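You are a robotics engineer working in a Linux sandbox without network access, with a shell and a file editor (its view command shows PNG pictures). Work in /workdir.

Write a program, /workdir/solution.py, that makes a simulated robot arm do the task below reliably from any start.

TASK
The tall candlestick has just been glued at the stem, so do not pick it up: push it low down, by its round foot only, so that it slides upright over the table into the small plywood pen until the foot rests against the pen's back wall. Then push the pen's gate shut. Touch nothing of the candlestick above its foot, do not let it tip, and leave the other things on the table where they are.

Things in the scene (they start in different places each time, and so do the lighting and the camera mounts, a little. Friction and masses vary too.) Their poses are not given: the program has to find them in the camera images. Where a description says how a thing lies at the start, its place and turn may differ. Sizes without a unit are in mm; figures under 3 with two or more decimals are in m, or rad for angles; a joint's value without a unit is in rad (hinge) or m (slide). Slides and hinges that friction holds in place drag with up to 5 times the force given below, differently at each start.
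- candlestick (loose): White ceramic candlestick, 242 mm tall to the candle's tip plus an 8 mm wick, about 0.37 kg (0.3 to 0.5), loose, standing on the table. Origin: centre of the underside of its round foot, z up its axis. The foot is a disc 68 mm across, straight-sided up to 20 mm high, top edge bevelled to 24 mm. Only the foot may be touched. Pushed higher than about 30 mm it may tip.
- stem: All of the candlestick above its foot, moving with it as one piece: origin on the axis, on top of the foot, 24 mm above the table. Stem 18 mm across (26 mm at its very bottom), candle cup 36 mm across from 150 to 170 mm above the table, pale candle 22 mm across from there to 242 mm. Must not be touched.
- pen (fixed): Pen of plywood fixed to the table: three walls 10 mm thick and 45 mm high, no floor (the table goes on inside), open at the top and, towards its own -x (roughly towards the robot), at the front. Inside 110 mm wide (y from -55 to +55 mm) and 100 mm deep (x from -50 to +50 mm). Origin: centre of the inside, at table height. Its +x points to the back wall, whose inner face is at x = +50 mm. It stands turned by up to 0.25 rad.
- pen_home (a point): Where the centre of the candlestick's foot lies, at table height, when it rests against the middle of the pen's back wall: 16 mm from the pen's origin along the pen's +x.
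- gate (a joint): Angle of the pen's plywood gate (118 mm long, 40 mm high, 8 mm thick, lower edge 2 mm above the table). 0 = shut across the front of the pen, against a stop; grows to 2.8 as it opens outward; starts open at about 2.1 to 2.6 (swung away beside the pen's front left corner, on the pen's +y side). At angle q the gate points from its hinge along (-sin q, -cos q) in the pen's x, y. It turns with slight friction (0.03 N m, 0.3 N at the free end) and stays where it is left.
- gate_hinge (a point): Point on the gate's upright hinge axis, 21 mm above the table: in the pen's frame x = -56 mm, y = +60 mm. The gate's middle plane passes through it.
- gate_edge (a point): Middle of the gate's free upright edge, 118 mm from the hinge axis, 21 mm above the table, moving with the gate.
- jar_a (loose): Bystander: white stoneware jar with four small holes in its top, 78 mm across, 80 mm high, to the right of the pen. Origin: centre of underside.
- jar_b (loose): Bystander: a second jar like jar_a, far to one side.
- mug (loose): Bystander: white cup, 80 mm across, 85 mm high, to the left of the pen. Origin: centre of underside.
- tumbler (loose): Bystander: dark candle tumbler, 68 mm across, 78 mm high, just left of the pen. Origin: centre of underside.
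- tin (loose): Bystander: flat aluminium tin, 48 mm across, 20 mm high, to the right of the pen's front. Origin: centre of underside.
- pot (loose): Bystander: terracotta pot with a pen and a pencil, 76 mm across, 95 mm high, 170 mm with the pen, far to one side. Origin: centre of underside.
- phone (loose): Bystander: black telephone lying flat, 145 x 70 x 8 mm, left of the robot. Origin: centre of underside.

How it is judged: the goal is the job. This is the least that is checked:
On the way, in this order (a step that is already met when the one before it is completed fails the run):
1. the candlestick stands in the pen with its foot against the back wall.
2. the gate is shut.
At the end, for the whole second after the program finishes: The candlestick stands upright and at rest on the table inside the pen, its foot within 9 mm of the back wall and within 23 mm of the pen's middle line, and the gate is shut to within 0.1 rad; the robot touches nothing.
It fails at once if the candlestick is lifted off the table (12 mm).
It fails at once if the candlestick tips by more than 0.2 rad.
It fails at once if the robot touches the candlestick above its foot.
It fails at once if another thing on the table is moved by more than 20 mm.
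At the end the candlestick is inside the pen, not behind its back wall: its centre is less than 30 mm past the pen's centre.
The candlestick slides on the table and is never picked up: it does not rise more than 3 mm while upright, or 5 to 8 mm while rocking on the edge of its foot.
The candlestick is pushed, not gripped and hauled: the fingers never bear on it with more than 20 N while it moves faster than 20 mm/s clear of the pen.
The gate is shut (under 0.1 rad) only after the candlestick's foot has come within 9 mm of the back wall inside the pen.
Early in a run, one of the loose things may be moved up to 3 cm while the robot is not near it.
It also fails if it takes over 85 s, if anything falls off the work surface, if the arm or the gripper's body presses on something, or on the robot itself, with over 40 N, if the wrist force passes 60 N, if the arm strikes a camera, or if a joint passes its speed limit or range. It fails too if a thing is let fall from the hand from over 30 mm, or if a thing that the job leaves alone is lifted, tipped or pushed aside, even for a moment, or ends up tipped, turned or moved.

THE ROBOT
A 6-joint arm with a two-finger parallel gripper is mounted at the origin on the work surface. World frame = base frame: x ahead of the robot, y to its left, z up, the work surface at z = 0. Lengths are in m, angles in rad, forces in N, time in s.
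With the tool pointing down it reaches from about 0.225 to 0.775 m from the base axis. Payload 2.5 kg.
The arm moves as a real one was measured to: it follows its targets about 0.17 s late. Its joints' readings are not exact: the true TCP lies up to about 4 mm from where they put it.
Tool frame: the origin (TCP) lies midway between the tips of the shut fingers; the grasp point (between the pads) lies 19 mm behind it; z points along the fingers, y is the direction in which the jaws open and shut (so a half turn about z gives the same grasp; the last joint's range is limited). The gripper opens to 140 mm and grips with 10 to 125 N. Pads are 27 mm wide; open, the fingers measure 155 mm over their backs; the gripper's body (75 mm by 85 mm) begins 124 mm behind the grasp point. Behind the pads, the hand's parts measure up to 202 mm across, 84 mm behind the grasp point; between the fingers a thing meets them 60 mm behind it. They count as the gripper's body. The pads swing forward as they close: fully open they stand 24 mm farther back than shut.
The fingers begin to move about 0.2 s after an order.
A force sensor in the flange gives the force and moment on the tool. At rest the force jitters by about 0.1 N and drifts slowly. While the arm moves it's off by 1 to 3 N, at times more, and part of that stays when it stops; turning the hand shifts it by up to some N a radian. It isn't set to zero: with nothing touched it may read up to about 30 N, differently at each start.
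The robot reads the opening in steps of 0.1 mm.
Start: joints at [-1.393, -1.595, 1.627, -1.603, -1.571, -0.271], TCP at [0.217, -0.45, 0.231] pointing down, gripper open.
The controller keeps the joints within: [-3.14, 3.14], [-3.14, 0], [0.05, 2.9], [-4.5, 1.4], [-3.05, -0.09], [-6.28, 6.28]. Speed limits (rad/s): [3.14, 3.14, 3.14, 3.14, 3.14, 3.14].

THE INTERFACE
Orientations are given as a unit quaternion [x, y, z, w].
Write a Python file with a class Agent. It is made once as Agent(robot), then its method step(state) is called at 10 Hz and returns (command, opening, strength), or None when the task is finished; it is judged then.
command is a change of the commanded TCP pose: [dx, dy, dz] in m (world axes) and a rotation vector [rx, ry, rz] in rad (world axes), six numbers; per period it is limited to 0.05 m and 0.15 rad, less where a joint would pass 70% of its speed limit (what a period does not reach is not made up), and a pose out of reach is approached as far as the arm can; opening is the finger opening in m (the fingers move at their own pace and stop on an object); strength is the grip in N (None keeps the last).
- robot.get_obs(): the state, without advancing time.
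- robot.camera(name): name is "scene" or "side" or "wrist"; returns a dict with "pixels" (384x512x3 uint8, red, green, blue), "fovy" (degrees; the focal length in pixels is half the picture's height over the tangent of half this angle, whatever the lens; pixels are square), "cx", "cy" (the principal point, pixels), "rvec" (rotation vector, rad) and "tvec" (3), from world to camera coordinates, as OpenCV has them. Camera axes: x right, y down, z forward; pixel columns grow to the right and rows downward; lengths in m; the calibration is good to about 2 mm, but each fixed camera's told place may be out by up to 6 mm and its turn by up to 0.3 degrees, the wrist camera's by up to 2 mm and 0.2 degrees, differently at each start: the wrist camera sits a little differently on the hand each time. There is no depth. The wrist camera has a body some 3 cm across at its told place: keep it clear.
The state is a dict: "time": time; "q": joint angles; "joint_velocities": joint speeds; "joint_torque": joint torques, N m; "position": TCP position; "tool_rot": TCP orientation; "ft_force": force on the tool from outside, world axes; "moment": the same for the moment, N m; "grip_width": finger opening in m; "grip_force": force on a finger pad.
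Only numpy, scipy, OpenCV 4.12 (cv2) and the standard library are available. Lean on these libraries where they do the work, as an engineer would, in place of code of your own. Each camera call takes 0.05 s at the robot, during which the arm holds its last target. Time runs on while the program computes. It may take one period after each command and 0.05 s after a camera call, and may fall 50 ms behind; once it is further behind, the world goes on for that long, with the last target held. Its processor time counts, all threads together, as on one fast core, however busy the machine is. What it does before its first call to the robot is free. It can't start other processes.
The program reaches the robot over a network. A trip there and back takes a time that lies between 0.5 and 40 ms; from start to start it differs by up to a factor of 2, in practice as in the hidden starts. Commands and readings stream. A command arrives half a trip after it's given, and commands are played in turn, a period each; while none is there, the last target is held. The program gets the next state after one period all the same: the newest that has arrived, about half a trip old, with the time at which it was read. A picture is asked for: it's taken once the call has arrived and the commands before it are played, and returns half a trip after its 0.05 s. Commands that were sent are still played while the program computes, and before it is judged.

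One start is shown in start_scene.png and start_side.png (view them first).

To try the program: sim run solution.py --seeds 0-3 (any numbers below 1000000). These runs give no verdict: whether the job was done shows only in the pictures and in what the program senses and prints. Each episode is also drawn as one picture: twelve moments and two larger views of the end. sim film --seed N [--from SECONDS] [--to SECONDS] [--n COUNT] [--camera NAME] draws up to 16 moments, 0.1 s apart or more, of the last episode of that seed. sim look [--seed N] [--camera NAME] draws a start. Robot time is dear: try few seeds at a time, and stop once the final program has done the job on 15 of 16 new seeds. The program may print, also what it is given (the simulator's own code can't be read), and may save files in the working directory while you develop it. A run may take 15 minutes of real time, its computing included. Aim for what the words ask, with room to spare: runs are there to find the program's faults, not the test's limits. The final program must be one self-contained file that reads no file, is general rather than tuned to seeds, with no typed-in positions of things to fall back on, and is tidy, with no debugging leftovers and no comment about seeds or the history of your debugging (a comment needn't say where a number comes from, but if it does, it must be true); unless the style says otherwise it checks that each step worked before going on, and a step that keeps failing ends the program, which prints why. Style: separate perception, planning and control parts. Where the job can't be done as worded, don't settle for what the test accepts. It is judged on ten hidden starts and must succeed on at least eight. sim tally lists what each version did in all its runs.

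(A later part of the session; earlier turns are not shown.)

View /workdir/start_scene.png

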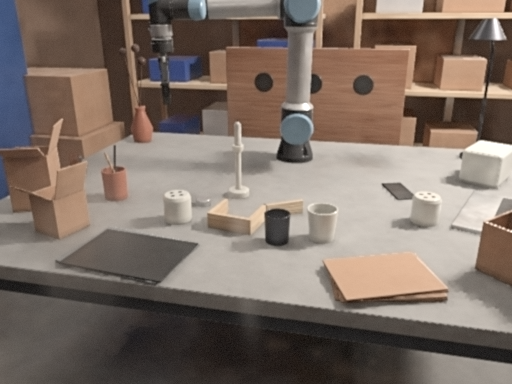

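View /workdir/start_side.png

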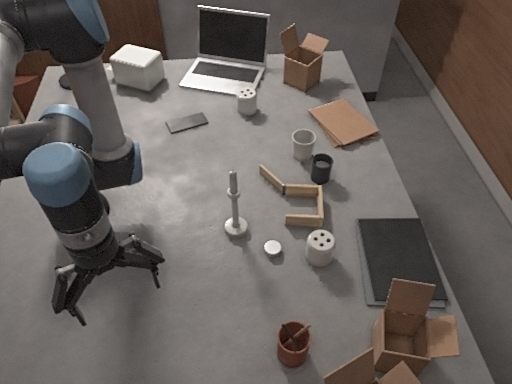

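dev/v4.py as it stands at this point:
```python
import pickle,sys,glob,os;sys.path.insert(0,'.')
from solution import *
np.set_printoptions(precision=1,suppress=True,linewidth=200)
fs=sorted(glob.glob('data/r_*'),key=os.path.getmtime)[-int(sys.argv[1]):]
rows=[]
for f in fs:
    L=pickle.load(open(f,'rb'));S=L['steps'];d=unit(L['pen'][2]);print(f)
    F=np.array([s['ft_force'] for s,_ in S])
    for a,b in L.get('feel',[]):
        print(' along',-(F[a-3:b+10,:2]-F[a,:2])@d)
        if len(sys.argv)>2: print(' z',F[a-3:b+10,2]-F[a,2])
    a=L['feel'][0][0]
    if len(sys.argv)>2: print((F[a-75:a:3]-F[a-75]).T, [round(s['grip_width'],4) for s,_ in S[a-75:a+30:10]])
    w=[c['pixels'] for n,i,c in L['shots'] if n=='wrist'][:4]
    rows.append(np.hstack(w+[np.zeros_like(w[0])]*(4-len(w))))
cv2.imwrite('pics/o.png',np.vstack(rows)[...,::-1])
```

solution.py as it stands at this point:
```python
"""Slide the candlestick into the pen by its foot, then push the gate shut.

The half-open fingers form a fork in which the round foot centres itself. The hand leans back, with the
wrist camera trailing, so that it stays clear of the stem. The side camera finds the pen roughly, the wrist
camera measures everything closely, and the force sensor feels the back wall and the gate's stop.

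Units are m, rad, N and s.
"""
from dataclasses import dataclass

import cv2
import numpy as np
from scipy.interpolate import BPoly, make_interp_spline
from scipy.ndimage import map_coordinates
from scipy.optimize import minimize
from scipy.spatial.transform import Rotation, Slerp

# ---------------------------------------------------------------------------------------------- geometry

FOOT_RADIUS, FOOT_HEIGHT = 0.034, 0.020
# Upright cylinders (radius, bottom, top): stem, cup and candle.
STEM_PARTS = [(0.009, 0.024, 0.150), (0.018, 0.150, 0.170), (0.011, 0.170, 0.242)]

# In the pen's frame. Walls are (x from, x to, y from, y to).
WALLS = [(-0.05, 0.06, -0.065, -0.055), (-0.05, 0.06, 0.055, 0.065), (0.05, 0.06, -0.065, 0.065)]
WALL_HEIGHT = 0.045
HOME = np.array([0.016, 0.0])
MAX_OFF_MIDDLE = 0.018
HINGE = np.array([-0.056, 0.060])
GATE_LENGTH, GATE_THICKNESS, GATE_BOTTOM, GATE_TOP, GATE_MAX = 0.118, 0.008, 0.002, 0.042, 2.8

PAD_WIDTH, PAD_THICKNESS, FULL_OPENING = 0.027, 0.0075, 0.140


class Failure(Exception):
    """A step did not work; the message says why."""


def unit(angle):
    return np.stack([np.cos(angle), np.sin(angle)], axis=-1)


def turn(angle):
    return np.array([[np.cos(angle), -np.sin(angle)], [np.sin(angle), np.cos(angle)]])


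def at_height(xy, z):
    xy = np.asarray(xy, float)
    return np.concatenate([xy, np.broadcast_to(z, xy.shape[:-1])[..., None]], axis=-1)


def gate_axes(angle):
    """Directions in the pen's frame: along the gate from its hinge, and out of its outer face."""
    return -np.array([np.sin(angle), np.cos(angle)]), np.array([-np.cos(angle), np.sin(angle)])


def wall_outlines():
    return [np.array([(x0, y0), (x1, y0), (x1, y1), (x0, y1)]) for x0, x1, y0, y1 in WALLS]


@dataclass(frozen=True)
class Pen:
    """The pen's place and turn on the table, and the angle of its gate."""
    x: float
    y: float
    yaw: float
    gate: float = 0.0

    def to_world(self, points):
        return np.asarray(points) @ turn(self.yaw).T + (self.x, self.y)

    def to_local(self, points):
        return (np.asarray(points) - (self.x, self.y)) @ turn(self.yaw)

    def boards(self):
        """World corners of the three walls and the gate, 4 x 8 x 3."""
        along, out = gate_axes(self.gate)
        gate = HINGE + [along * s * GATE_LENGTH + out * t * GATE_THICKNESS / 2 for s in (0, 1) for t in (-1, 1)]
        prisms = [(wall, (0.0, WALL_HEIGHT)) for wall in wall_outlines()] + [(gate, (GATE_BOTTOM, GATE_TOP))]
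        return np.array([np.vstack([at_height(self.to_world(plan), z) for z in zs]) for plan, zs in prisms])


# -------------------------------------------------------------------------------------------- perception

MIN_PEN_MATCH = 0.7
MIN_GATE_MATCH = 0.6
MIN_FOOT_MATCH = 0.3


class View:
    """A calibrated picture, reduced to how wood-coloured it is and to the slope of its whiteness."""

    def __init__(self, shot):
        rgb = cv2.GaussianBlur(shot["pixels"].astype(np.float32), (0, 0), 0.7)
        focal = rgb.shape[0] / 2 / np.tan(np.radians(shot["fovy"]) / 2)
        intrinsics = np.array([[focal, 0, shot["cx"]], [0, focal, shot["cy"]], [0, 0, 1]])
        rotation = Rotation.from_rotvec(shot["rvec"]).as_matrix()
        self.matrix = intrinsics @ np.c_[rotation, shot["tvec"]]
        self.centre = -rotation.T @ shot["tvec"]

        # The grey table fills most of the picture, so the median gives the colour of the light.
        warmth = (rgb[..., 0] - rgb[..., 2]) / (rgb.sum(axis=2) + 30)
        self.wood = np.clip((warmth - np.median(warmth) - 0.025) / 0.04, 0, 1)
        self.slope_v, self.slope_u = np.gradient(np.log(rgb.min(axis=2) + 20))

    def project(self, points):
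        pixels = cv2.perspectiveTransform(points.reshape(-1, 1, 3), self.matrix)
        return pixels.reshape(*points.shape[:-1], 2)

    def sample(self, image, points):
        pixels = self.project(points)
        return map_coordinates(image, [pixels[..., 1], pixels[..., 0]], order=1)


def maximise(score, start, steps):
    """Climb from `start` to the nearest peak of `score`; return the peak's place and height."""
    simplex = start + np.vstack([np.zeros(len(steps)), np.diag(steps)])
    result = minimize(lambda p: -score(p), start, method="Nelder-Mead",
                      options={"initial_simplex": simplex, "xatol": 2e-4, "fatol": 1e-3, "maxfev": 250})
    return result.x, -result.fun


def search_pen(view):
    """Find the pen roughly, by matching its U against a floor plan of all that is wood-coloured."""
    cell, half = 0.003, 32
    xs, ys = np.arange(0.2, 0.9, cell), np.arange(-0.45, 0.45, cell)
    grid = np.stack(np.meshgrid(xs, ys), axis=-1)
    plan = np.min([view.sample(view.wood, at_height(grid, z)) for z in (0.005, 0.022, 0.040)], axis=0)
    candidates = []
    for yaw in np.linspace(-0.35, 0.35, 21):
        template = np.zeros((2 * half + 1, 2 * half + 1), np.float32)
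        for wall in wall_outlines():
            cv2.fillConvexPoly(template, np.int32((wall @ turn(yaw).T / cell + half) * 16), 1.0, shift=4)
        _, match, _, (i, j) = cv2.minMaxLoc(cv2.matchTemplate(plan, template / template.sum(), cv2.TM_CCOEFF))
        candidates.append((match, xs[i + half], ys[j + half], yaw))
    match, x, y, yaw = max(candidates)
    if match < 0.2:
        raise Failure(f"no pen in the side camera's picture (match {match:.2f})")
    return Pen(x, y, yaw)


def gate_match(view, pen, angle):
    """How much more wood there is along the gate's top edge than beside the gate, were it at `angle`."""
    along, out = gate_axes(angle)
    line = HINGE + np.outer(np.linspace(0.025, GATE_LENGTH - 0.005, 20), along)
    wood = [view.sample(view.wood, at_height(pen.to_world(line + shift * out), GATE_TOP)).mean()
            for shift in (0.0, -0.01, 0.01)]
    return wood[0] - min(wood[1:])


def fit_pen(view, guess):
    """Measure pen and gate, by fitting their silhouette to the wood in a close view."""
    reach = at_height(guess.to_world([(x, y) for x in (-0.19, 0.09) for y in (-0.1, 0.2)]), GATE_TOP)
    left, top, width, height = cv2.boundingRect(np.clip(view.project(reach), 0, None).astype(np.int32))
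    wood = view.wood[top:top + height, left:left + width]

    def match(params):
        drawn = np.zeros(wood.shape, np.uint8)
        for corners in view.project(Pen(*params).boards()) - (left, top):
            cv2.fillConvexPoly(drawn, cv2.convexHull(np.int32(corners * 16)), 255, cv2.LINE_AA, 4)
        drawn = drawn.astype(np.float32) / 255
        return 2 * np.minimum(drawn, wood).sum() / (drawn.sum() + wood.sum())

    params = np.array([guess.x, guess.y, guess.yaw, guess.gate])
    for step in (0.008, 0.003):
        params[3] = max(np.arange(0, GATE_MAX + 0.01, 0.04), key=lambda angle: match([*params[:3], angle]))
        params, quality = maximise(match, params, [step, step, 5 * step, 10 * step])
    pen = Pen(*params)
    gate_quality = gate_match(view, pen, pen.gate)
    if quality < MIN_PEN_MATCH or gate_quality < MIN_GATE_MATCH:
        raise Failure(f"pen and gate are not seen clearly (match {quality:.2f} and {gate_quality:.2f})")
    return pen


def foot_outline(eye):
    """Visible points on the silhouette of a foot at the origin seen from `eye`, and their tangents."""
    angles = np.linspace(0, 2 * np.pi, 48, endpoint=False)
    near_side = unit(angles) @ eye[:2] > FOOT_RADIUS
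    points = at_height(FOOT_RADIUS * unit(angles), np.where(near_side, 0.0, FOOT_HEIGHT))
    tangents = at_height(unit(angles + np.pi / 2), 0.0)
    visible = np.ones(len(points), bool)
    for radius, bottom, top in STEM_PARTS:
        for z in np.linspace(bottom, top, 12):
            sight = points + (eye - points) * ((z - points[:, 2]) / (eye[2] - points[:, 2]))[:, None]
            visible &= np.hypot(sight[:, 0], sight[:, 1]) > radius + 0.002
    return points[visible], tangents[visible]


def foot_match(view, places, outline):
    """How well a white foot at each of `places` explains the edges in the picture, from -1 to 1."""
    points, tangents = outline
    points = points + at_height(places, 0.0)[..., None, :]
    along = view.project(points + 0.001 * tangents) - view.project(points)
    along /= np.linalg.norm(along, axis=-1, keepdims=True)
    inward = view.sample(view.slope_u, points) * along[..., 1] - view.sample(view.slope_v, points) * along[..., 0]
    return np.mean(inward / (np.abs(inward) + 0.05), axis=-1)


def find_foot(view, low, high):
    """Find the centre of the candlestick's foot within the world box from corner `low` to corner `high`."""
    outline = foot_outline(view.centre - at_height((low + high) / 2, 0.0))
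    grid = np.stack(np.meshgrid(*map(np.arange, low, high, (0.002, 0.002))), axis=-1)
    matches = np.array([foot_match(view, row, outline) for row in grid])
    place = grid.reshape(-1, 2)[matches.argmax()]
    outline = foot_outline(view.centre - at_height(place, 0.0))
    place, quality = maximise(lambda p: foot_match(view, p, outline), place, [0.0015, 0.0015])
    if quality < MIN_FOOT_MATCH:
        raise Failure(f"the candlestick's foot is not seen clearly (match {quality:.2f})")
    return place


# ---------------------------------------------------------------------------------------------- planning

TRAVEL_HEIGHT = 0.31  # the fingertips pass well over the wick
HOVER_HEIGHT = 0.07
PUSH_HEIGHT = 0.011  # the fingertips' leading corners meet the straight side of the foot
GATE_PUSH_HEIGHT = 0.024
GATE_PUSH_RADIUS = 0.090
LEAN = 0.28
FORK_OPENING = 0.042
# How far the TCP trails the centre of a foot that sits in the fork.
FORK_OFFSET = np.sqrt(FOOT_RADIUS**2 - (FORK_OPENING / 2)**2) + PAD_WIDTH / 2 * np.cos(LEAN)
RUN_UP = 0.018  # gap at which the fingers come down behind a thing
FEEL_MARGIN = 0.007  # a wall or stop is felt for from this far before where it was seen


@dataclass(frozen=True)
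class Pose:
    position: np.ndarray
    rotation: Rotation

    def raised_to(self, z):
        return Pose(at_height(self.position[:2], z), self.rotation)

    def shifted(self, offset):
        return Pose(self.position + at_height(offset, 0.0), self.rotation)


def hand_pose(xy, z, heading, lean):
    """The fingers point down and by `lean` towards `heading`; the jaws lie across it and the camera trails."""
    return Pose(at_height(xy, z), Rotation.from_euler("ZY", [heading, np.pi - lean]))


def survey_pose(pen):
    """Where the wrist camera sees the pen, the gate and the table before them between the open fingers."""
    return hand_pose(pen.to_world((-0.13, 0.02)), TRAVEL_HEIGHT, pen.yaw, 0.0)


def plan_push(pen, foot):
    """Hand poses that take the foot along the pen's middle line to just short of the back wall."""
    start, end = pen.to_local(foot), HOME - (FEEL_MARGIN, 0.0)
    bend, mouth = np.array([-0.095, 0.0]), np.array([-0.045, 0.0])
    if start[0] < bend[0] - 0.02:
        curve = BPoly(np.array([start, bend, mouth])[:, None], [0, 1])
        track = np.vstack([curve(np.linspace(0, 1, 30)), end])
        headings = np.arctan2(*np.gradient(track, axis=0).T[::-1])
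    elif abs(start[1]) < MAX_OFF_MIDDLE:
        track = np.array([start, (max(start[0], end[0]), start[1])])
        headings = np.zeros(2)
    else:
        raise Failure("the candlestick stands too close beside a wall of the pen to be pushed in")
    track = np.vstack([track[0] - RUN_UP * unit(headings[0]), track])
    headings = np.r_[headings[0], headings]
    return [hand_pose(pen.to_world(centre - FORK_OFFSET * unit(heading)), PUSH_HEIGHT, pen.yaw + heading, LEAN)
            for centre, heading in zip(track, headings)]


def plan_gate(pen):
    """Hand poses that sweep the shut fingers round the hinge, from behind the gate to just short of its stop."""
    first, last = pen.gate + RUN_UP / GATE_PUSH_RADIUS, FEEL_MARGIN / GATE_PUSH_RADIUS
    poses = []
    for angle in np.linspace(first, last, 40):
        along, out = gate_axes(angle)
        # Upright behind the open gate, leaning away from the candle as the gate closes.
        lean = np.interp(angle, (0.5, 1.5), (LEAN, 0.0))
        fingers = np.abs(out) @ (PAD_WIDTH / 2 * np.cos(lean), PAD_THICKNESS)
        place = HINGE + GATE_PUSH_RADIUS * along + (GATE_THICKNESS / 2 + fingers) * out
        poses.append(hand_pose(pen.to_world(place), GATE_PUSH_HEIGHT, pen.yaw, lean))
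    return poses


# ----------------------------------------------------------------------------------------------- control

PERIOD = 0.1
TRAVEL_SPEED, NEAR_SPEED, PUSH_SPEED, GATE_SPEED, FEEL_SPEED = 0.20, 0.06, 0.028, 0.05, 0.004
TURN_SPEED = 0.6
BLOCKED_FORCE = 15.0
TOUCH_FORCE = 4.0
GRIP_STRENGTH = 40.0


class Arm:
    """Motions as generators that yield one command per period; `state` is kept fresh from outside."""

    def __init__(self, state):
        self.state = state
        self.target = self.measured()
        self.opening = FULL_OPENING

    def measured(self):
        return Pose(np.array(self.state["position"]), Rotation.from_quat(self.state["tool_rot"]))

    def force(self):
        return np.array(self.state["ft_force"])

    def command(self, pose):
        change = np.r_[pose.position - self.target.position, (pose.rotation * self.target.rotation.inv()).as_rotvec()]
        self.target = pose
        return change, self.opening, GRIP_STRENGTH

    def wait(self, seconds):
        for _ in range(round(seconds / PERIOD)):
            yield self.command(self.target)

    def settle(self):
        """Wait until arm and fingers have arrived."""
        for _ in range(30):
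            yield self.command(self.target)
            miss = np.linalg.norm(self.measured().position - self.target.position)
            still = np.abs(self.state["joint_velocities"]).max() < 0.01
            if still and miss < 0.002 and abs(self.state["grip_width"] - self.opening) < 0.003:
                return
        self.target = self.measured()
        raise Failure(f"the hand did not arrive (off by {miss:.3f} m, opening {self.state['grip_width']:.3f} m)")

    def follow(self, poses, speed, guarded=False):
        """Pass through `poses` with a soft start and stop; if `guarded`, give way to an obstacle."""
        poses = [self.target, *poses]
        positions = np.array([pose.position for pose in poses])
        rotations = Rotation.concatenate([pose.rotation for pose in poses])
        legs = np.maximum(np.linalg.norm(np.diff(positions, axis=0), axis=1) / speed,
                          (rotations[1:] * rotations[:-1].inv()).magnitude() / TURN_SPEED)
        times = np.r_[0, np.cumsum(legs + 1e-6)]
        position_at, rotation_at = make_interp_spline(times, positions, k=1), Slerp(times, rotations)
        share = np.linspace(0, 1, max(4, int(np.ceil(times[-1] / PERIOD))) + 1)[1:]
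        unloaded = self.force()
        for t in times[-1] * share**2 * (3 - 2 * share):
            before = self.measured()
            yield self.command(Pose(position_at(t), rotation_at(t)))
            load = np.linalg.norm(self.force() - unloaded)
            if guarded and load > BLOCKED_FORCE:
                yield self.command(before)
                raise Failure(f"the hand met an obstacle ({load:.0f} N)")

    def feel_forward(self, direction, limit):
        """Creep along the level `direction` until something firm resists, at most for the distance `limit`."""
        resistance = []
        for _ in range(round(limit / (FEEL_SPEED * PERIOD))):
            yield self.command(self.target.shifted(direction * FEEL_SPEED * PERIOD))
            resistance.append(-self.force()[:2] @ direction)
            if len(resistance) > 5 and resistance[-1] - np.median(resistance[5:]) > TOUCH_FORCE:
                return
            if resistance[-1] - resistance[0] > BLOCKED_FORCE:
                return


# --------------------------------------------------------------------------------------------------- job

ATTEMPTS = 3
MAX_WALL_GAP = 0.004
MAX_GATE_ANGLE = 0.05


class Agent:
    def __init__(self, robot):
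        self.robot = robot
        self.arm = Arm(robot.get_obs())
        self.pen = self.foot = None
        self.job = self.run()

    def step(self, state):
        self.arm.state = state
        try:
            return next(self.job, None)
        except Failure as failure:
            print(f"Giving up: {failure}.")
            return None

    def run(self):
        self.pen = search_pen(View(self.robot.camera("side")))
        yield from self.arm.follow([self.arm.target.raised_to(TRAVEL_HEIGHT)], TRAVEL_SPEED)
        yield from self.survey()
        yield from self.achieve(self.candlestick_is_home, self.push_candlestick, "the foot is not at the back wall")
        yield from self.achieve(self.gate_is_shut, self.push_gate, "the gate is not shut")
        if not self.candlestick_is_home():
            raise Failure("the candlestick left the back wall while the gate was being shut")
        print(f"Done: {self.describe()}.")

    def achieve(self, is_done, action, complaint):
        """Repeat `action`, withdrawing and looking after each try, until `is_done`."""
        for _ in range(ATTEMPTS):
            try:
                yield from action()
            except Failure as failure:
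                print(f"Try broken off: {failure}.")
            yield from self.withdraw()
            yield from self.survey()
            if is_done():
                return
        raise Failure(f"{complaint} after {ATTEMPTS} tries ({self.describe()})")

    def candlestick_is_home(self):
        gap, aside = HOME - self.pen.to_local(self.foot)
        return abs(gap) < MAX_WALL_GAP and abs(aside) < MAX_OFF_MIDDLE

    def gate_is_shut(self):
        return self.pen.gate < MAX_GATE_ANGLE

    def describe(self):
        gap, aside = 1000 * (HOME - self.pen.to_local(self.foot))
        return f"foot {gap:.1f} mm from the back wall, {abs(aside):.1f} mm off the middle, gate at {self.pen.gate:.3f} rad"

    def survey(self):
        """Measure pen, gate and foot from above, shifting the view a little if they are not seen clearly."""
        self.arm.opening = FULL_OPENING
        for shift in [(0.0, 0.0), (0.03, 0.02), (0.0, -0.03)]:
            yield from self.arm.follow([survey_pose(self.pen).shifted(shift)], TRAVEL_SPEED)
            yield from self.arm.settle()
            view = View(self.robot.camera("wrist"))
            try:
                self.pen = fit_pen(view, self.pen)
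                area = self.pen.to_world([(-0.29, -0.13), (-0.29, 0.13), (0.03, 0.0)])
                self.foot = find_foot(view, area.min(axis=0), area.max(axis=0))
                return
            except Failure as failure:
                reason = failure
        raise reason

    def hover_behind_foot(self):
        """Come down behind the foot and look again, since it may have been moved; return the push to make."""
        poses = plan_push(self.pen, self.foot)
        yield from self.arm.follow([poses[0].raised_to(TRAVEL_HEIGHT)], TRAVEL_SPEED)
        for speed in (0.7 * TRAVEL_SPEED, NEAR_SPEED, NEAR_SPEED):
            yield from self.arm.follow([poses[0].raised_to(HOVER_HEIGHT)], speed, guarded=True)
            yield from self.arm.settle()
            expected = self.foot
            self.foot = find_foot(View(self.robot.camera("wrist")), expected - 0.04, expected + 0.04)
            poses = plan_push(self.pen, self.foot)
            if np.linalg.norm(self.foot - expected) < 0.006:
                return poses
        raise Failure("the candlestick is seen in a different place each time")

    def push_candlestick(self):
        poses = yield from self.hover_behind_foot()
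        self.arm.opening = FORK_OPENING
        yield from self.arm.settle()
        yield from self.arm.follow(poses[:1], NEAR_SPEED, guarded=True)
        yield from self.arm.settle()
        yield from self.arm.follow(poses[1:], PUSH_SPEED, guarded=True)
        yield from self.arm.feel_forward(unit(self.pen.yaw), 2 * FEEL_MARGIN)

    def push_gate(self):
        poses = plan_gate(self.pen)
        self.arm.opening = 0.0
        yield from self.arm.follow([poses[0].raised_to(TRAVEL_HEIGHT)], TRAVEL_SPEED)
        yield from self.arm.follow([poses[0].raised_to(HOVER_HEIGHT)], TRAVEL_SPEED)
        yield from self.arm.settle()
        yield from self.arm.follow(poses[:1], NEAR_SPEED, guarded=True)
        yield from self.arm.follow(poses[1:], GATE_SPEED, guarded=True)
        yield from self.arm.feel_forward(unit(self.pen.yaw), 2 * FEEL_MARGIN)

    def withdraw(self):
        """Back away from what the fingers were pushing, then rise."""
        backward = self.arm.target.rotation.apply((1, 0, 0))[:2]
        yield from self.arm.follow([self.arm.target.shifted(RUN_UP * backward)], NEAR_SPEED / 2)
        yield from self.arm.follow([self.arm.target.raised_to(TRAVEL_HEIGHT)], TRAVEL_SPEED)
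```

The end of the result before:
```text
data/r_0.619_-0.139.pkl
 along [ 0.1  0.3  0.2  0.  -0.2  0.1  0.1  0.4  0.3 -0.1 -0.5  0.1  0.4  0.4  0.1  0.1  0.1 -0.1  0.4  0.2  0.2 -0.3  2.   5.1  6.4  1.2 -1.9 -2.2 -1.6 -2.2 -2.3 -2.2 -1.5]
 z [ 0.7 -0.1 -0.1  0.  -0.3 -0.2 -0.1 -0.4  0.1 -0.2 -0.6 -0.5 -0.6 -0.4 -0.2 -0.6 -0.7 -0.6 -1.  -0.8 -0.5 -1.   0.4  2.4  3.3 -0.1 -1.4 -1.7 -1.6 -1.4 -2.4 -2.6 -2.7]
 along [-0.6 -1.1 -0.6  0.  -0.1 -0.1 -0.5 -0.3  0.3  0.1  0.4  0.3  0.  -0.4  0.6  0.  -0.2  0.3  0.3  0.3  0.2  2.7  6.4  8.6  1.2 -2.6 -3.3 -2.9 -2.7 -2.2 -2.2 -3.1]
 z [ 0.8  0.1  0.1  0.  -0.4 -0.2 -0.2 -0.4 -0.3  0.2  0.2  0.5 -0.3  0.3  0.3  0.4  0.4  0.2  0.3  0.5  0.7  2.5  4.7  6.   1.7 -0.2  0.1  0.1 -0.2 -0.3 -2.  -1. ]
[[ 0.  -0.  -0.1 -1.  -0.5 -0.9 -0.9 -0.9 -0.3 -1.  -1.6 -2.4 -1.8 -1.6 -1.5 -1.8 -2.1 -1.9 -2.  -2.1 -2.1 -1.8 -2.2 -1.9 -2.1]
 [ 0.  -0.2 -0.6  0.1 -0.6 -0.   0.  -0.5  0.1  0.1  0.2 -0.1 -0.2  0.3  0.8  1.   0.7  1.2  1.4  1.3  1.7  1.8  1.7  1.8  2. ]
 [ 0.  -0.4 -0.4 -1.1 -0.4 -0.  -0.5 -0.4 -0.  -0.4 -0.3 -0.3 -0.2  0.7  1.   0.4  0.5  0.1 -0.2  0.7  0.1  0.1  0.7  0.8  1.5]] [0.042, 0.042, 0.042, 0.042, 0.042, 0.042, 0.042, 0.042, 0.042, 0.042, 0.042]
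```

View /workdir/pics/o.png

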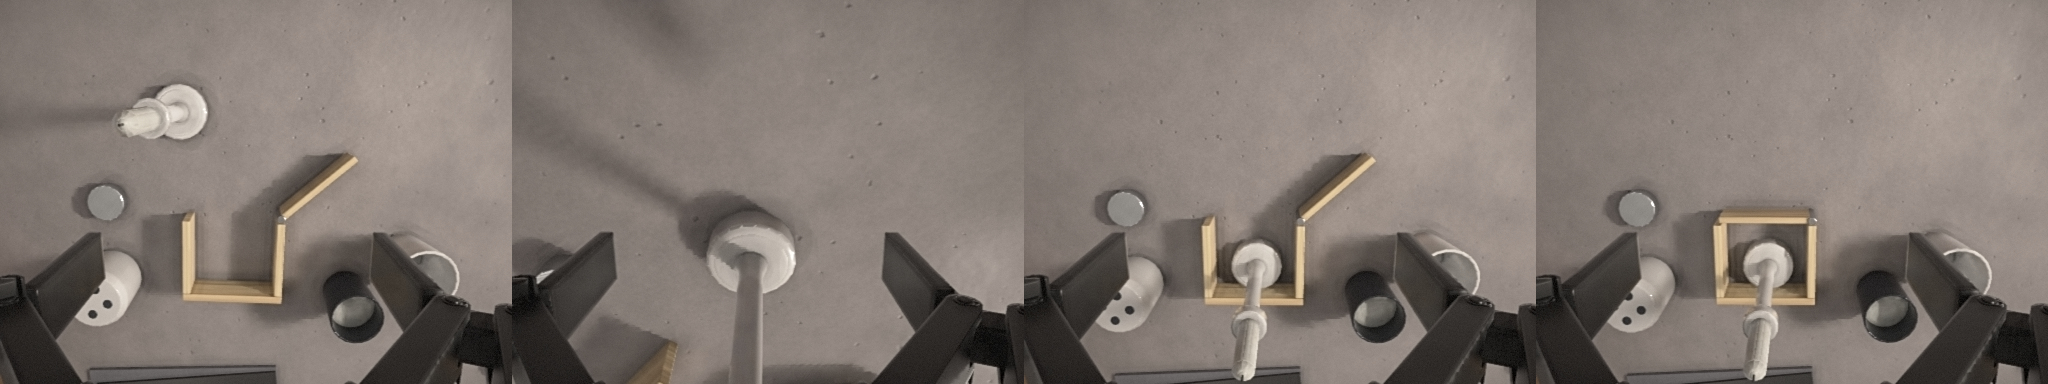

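```bash
cd /workdir; sim film --seed 2 --from 11 --to 34 --n 12 --camera side; sim run dev/logged.py --seeds 4-7;  python3 dev/v4.py 4
```

```text
picture: /workdir/pics/part_0_2.png
seed 4: ran (38.85 s, 0.65 s of it while the program computed)
  peaks (forces smoothed over 0.04 s; joint_speed as a share of its limit): {'wrist_N': 11.36, 'joint_speed': 0.43}
  printed:
    t=4.6 pen [ 0.6652 -0.0722 -0.218   2.3957] q 0.91 g 0.99 | foot [-193.4   19.7] q 0.80
    foot [-193.6   18.5] q 0.45
    t=20.6 felt after 10.8 mm
    t=23.6 pen [ 0.6655 -0.0719 -0.2153  2.3965] q 0.86 g 0.99 | foot [17.4  1.5] q 0.64
    t=34.2 felt after 9.6 mm
    t=37.2 pen [ 0.6655 -0.0721 -0.2179 -0.0127] q 0.88 g 0.93 | foot [17.4  1.8] q 0.63
    Done: foot -1.4 mm from the back wall, 1.8 mm off the middle, gate at -0.013 rad.
seed 5: ran (39.85 s, 1.23 s of it while the program computed)
  peaks (forces smoothed over 0.04 s; joint_speed as a share of its limit): {'wrist_N': 11.53, 'joint_speed': 0.45}
  printed:
    t=4.9 pen [ 0.6302 -0.038  -0.1216  2.1198] q 0.91 g 1.00 | foot [-192.   -40.4] q 0.82
    foot [-190.9  -42. ] q 0.46
    t=21.8 felt after 12.0 mm
    t=24.8 pen [ 0.6307 -0.0378 -0.1155  2.1307] q 0.87 g 1.00 | foot [17.1  1.3] q 0.76
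    t=35.3 felt after 11.6 mm
    t=38.3 pen [ 0.6308 -0.038  -0.1114 -0.0093] q 0.88 g 0.89 | foot [16.6  1.3] q 0.79
    Done: foot -0.6 mm from the back wall, 1.3 mm off the middle, gate at -0.009 rad.
seed 6: ran (38.05 s, 1.04 s of it while the program computed)
  peaks (forces smoothed over 0.04 s; joint_speed as a share of its limit): {'wrist_N': 13.26, 'joint_speed': 0.42}
  printed:
    t=4.7 pen [ 0.6089 -0.0926 -0.0553  2.612 ] q 0.92 g 1.00 | foot [-187.2    3.4] q 0.79
    foot [-185.2    2.3] q 0.55
    t=19.8 felt after 8.0 mm
    t=22.8 pen [ 0.6086 -0.0929 -0.0665  2.5973] q 0.89 g 1.00 | foot [16.9  2.8] q 0.73
    t=33.5 felt after 8.0 mm
    t=36.5 pen [ 0.609  -0.0928 -0.0598 -0.0046] q 0.90 g 0.88 | foot [16.5  2.4] q 0.74
    Done: foot -0.5 mm from the back wall, 2.4 mm off the middle, gate at -0.005 rad.
seed 7: ran (39.76 s, 0.86 s of it while the program computed)
  peaks (forces smoothed over 0.04 s; joint_speed as a share of its limit): {'wrist_N': 11.08, 'joint_speed': 0.51}
  printed:
    t=4.8 pen [ 0.6591  0.1222 -0.1408  2.2494] q 0.91 g 1.00 | foot [-178.9  -99.5] q 0.76
    foot [-177.4  -98. ] q 0.46
    t=22.2 felt after 9.2 mm
    t=25.2 pen [ 0.6589  0.1228 -0.1331  2.2601] q 0.87 g 1.00 | foot [18.   1.7] q 0.72
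    t=35.2 felt after 8.4 mm
    t=38.2 pen [ 0.6594  0.1223 -0.1346 -0.0037] q 0.88 g 0.91 | foot [17.6  2. ] q 0.73
    Done: foot -1.6 mm from the back wall, 2.0 mm off the middle, gate at -0.004 rad.
seed 4 drawn, picture: /workdir/pics/film_17_4.png
seed 5 drawn, picture: /workdir/pics/film_17_5.png
seed 6 drawn, picture: /workdir/pics/film_17_6.png
seed 7 drawn, picture: /workdir/pics/film_17_7.png
4 run
data/r_0.665_-0.072.pkl
 along [-0.4 -0.2 -0.1  0.   0.2  0.  -0.5  0.1 -0.3  0.  -0.1  0.6  0.   0.6  0.3 -0.2 -0.  -0.1  0.3  0.1  0.4  0.2  0.6  0.7  0.6  0.5  0.3  0.3  1.9  3.9  6.8  8.6  2.1 -1.6 -1.1 -0.9 -1.8 -1.6 -1.7
 -0.6]
 along [-0.1 -0.2 -0.2  0.  -0.2 -0.   0.2  0.5  0.2  0.4  0.6  0.7  0.3  0.6  1.1  0.7  0.8  0.4  0.2  0.4  0.7  0.4 -0.2  0.2 -0.3  0.   2.3  5.8  8.2  1.8 -1.3 -1.8 -1.4 -1.  -1.  -1.8 -1.3]
data/r_0.630_-0.038.pkl
 along [-0.3 -0.5  0.3  0.   0.2  0.1  0.6  0.5  0.3  0.3 -0.5 -0.5 -0.6 -0.4 -0.3  0.  -0.2 -0.1  0.2 -0.1 -0.1 -0.4 -0.  -0.4 -0.   0.  -0.3 -0.5 -0.8 -0.8 -0.8 -0.4  1.3  4.   6.  -0.2 -2.7 -2.8 -2.5
 -2.4 -2.7 -2.5 -2.1]
 along [ 0.4  0.5 -0.3  0.   0.5  0.   0.4  0.4  0.   0.1  0.1 -0.3 -0.6 -0.4  0.1  0.4  0.1 -0.1 -0.1 -0.1  0.1  0.1  0.   0.2  0.3  0.   0.5  0.4  0.8  1.   0.8  3.2  6.9  9.6  2.4 -1.1 -1.5 -1.  -1.5
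 -1.9 -2.2 -1.7]
data/r_0.609_-0.093.pkl
 along [-0.9 -0.   0.5  0.  -0.2  0.4  0.4  0.2 -0.3  0.   0.2 -0.   0.1 -0.   0.3  0.  -0.1 -0.3 -0.1 -0.1 -0.5  0.7  4.   6.3  9.   1.8 -2.6 -2.7 -2.  -1.7 -1.9 -2.6 -2. ]
 along [-1.  -1.  -0.5  0.  -0.3 -0.4 -0.3  0.   0.1 -0.1  0.4 -0.2  0.6 -0.4 -0.3 -0.3  0.  -0.6 -0.4 -0.3 -0.2 -0.2  2.2  5.4  7.6  1.3 -2.8 -3.3 -3.  -2.9 -3.4 -3.5 -2.9]
data/r_0.659_0.122.pkl
 along [ 0.2  0.8  0.2  0.   0.8  0.4  0.2  0.1  0.1  0.3  0.4  0.3  0.4 -0.2  0.3  0.5  0.7  0.5  0.6  0.5  0.3  0.2  0.4 -0.2  0.7  2.4  5.   6.1  0.8 -2.1 -1.9 -2.5 -2.1 -2.  -1.5 -0.7]
 along [-0.2 -0.2 -0.8  0.  -0.4 -0.7 -0.8 -0.9 -0.6 -0.3 -0.4 -0.5 -0.4 -0.8 -0.2 -0.3 -0.4 -0.  -0.4 -0.1  0.2  0.2 -0.   2.9  6.4  8.6  1.8 -2.2 -2.  -1.3 -1.  -1.9 -1.4 -1.6]
```

View /workdir/pics/part_0_2.png

View /workdir/pics/o.png

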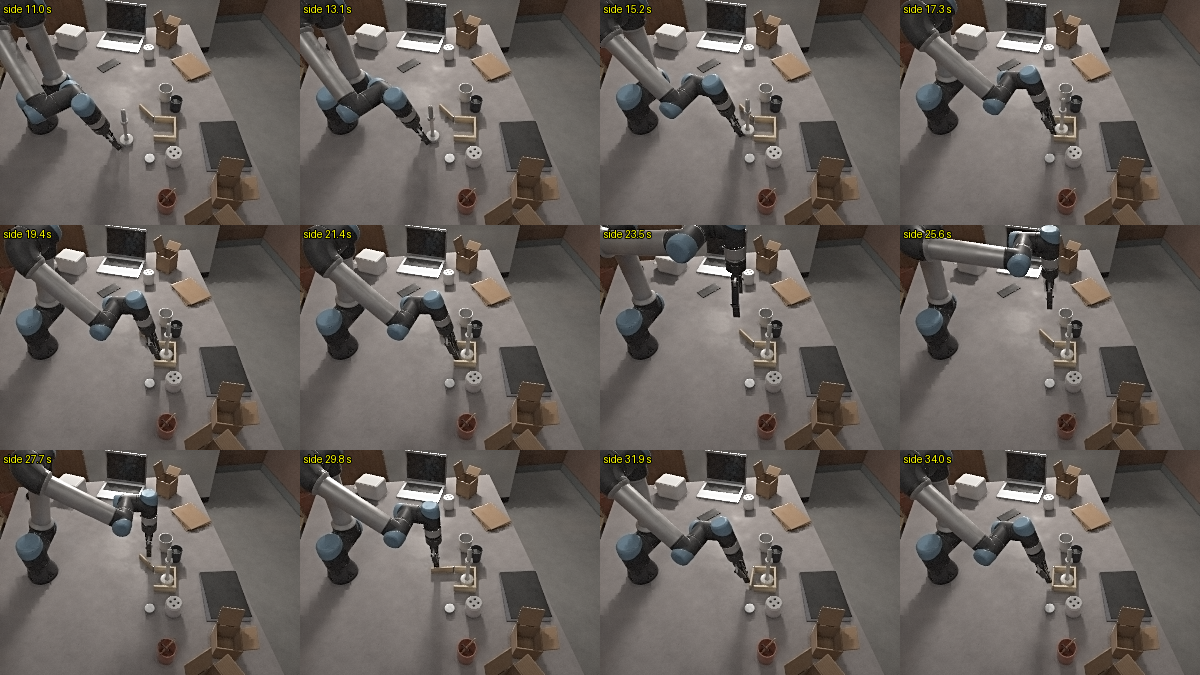

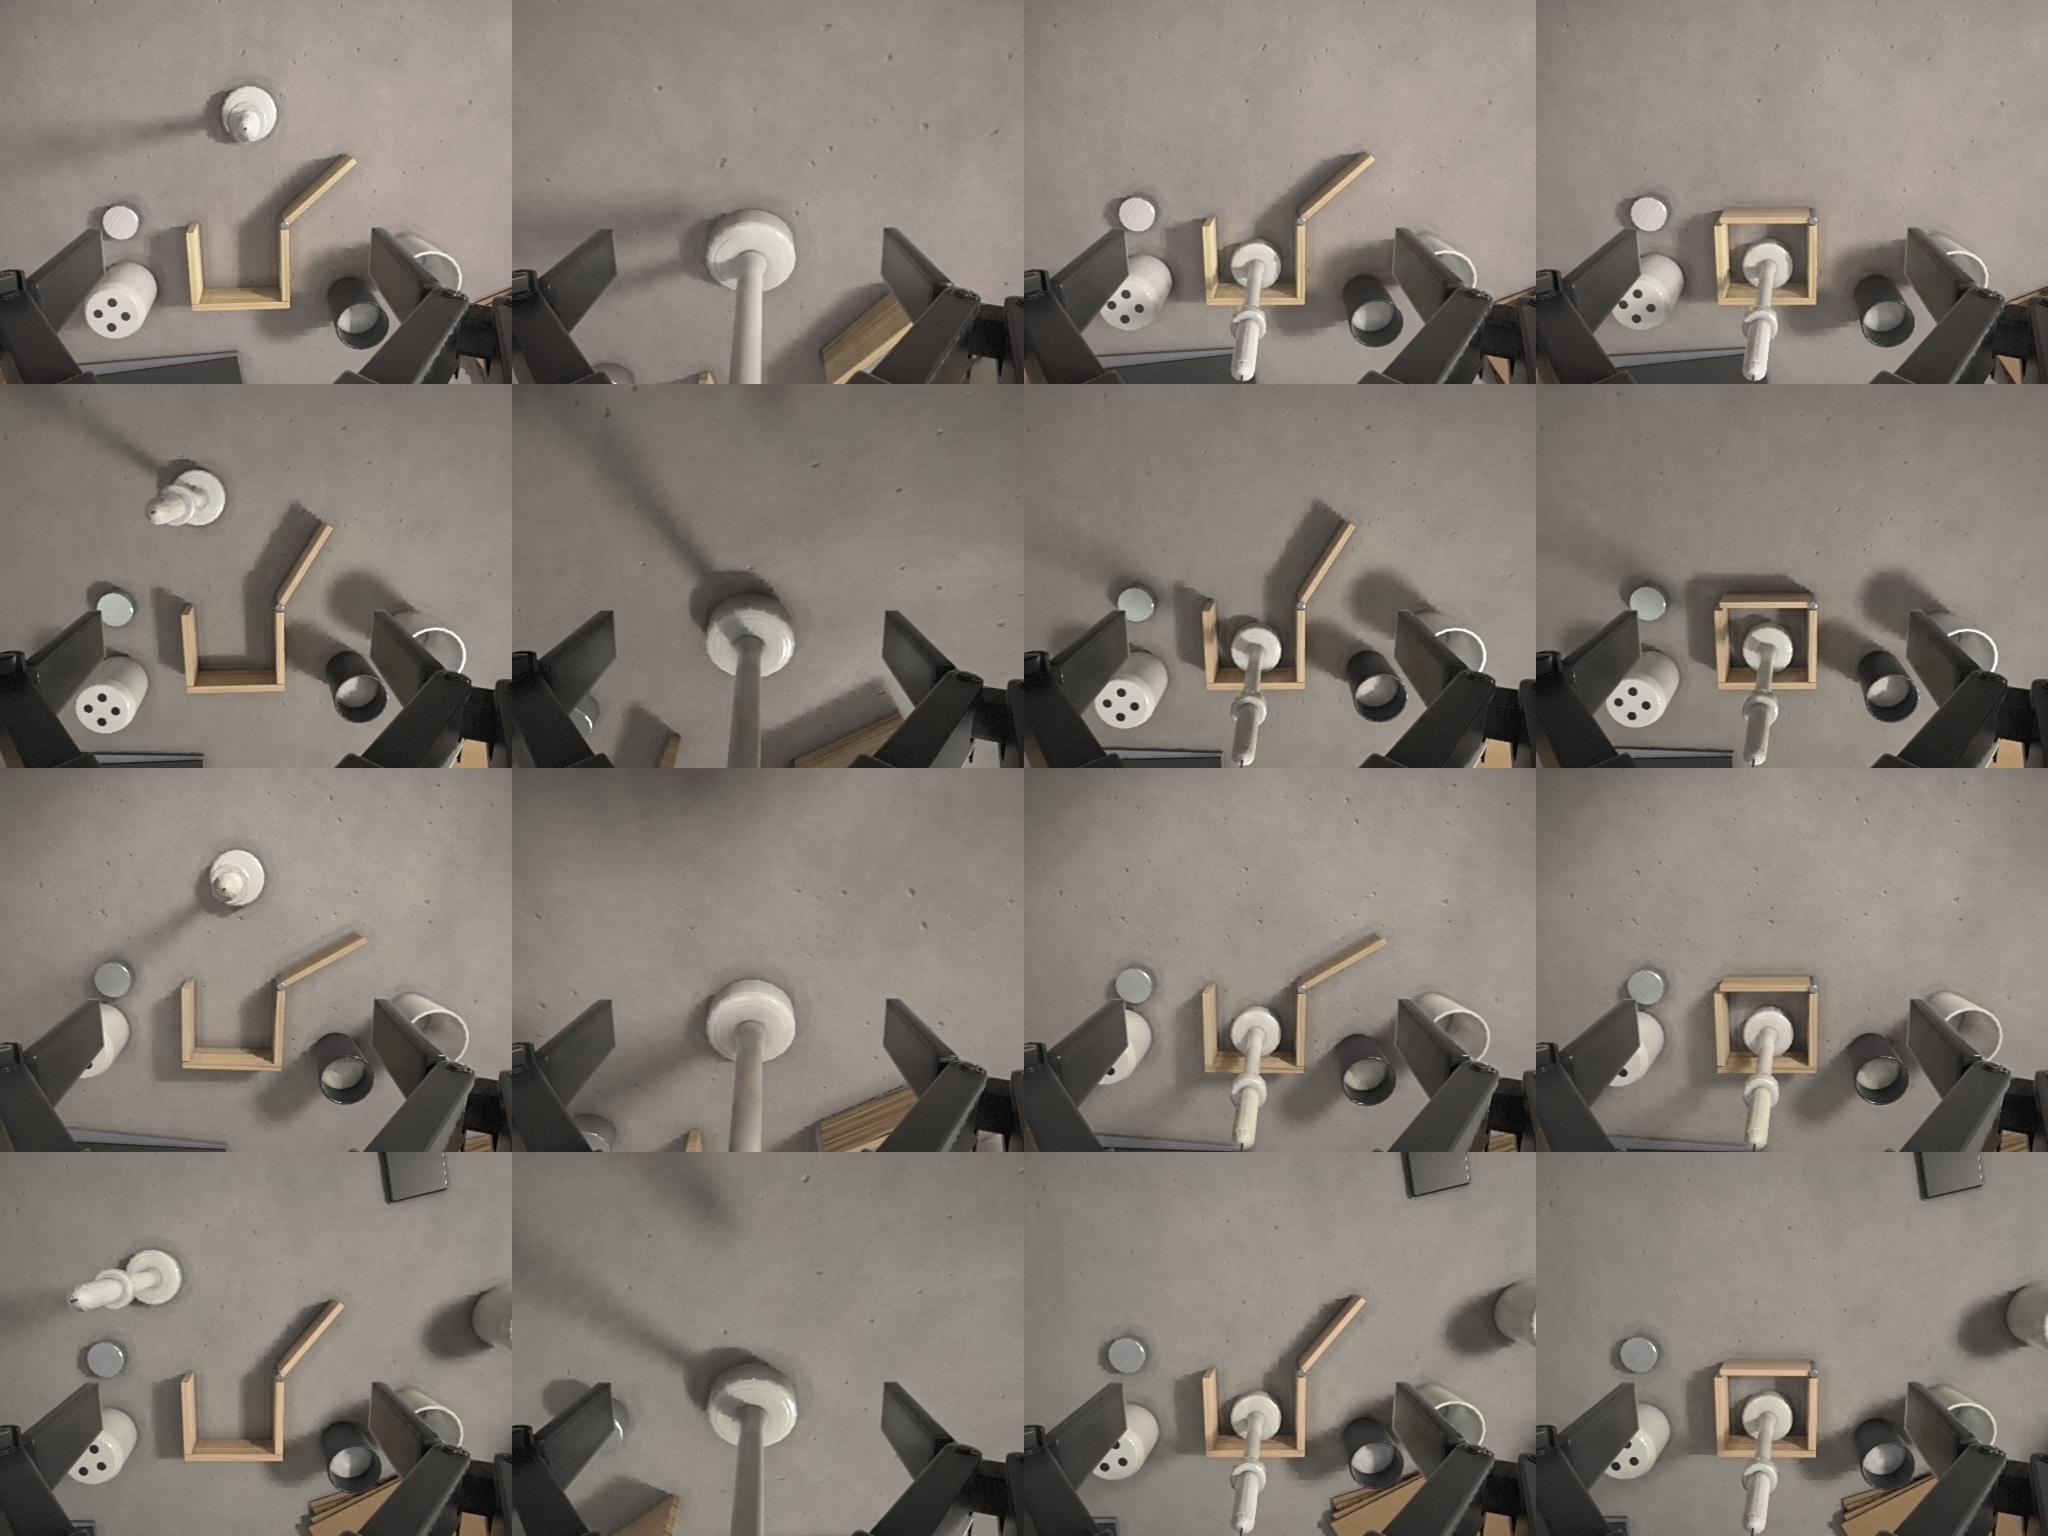

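```bash
cd /workdir; python3 - <<'E'
s=open('solution.py').read()
a=s.index('def find_foot'); b=s.index('    outline = foot_outline(view.centre - at_height(place')
s=s[:a]+'''def find_foot(view, region):
    """Find the centre of the candlestick's foot within the convex hull of the world points `region`."""
    axes = [np.arange(low, high, 0.002) for low, high in zip(region.min(axis=0), region.max(axis=0))]
    places = np.stack(np.meshgrid(*axes), axis=-1).reshape(-1, 2)
    places = places[Delaunay(region).find_simplex(places) >= 0]
    outline = foot_outline(view.centre - at_height(region.mean(axis=0), 0.0))
    matches = np.concatenate([foot_match(view, part, outline) for part in np.array_split(places, 50)])
    place = places[matches.argmax()]
'''+s[b:]
s=s.replace('from scipy.spatial.transform','from scipy.spatial import Delaunay\nfrom scipy.spatial.transform')
s=s.replace('''                area = self.pen.to_world([(-0.29, -0.13), (-0.29, 0.13), (0.03, 0.0)])
                self.foot = find_foot(view, area.min(axis=0), area.max(axis=0))
''','''                self.foot = find_foot(view, self.pen.to_world(FOOT_SEARCH))
''')
s=s.replace('''find_foot(View(self.robot.camera("wrist")), expected - 0.04, expected + 0.04)''','''find_foot(View(self.robot.camera("wrist")), expected + 0.045 * unit(np.arange(8) * np.pi / 4))''')
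s=s.replace('''MIN_FOOT_MATCH = 0.3
''','''MIN_FOOT_MATCH = 0.3
# The foot is looked for in the pen and on the table before it, in the pen's frame.
FOOT_SEARCH = np.array([(x, side * y) for x, y in [(-0.29, 0.17), (-0.13, 0.17), (0.03, 0.03)] for side in (-1, 1)])
''')
s=s.replace('2 * FEEL_MARGIN)','FEEL_RANGE)').replace('''before where it was seen
''','''before where it was seen
FEEL_RANGE = 0.018
''')
open('solution.py','w').write(s)
E
cat > dev/v5.py <<'E'
import pickle,sys,glob,os,time;sys.path.insert(0,'.')
import solution as S
from solution import *
np.set_printoptions(precision=2,suppress=True,linewidth=200)
def peaks(v,region):
    axes = [np.arange(low, high, 0.002) for low, high in zip(region.min(axis=0), region.max(axis=0))]
    places = np.stack(np.meshgrid(*axes), axis=-1).reshape(-1, 2)
    places = places[Delaunay(region).find_simplex(places) >= 0]
    outline = S.foot_outline(v.centre - at_height(region.mean(axis=0), 0.0))
    m = np.concatenate([S.foot_match(v, part, outline) for part in np.array_split(places, 50)])
    d=np.linalg.norm(places-places[m.argmax()],axis=1)
    return np.array([m.max(),m[d>0.006].max(),m[d>0.015].max()])
def variant(eye):
    angles = np.linspace(0, 2 * np.pi, 48, endpoint=False)
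    near = angles[unit(angles) @ eye[:2] > FOOT_RADIUS]
    z=np.r_[np.full(48,FOOT_HEIGHT),np.zeros(len(near))]; angles=np.r_[angles,near]
    points = at_height(FOOT_RADIUS * unit(angles), z)
    tangents = at_height(unit(angles + np.pi / 2), 0.0)
    visible = np.ones(len(points), bool)
    for radius, bottom, top in STEM_PARTS:
        for z in np.linspace(bottom, top, 12):
            sight = points + (eye - points) * ((z - points[:, 2]) / (eye[2] - points[:, 2]))[:, None]
            visible &= np.hypot(sight[:, 0], sight[:, 1]) > radius + 0.002
    return points[visible], tangents[visible]
for fo in (S.foot_outline,variant)[:int(sys.argv[1])]:
  S.foot_outline=fo;print(fo)
  for f in sorted(glob.glob('data/r_*'),key=os.path.getmtime):
    L=pickle.load(open(f,'rb'));p=Pen(*L['pen0'])
    w=[View(c) for n,i,c in L['shots'] if n=='wrist']
    R=p.to_world(FOOT_SEARCH);c=find_foot(w[0],R);R2=c+0.045*unit(np.arange(8)*np.pi/4)
    print(peaks(w[0],R),peaks(w[1],R2),1000*p.to_local(find_foot(w[1],R2))-1000*p.to_local(c),peaks(w[-1],R),1000*p.to_local(find_foot(w[-1],R)))
E
python3 dev/v5.py 2
```

```text
<function foot_outline at 0x7f06ab408b80>
[0.63 0.33 0.33] [0.36 0.31 0.2 ] [1.54 0.15] [0.7  0.52 0.41] [17.12  2.29]
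[0.77 0.3  0.3 ] [0.42 0.29 0.17] [-0.12 -1.3 ] [0.69 0.47 0.35] [17.61  1.78]
[0.69 0.32 0.32] [0.45 0.33 0.24] [ 1.13 -1.55] [0.78 0.64 0.3 ] [17.09  1.7 ]
[0.78 0.23 0.23] [0.47 0.23 0.13] [ 1.9  -1.12] [0.78 0.56 0.27] [16.58  2.31]
[0.64 0.33 0.33] [0.42 0.28 0.26] [1.73 1.29] [0.75 0.52 0.3 ] [17.9   2.18]
<function variant at 0x7f06cfa8ba60>
[0.69 0.31 0.31] [0.47 0.18 0.16] [ 1.66 -0.14] [0.71 0.46 0.33] [16.73  2.23]
[0.75 0.25 0.25] [0.48 0.22 0.14] [-0.27 -1.2 ] [0.68 0.47 0.27] [16.9   1.81]
[0.73 0.36 0.36] [0.48 0.27 0.17] [ 1.38 -1.5 ] [0.79 0.46 0.32] [16.99  1.83]
[0.78 0.25 0.25] [0.48 0.16 0.07] [ 2.   -0.99] [0.76 0.4  0.21] [16.27  2.29]
[0.68 0.3  0.3 ] [0.47 0.18 0.12] [1.82 1.11] [0.71 0.43 0.26] [17.46  2.43]
```

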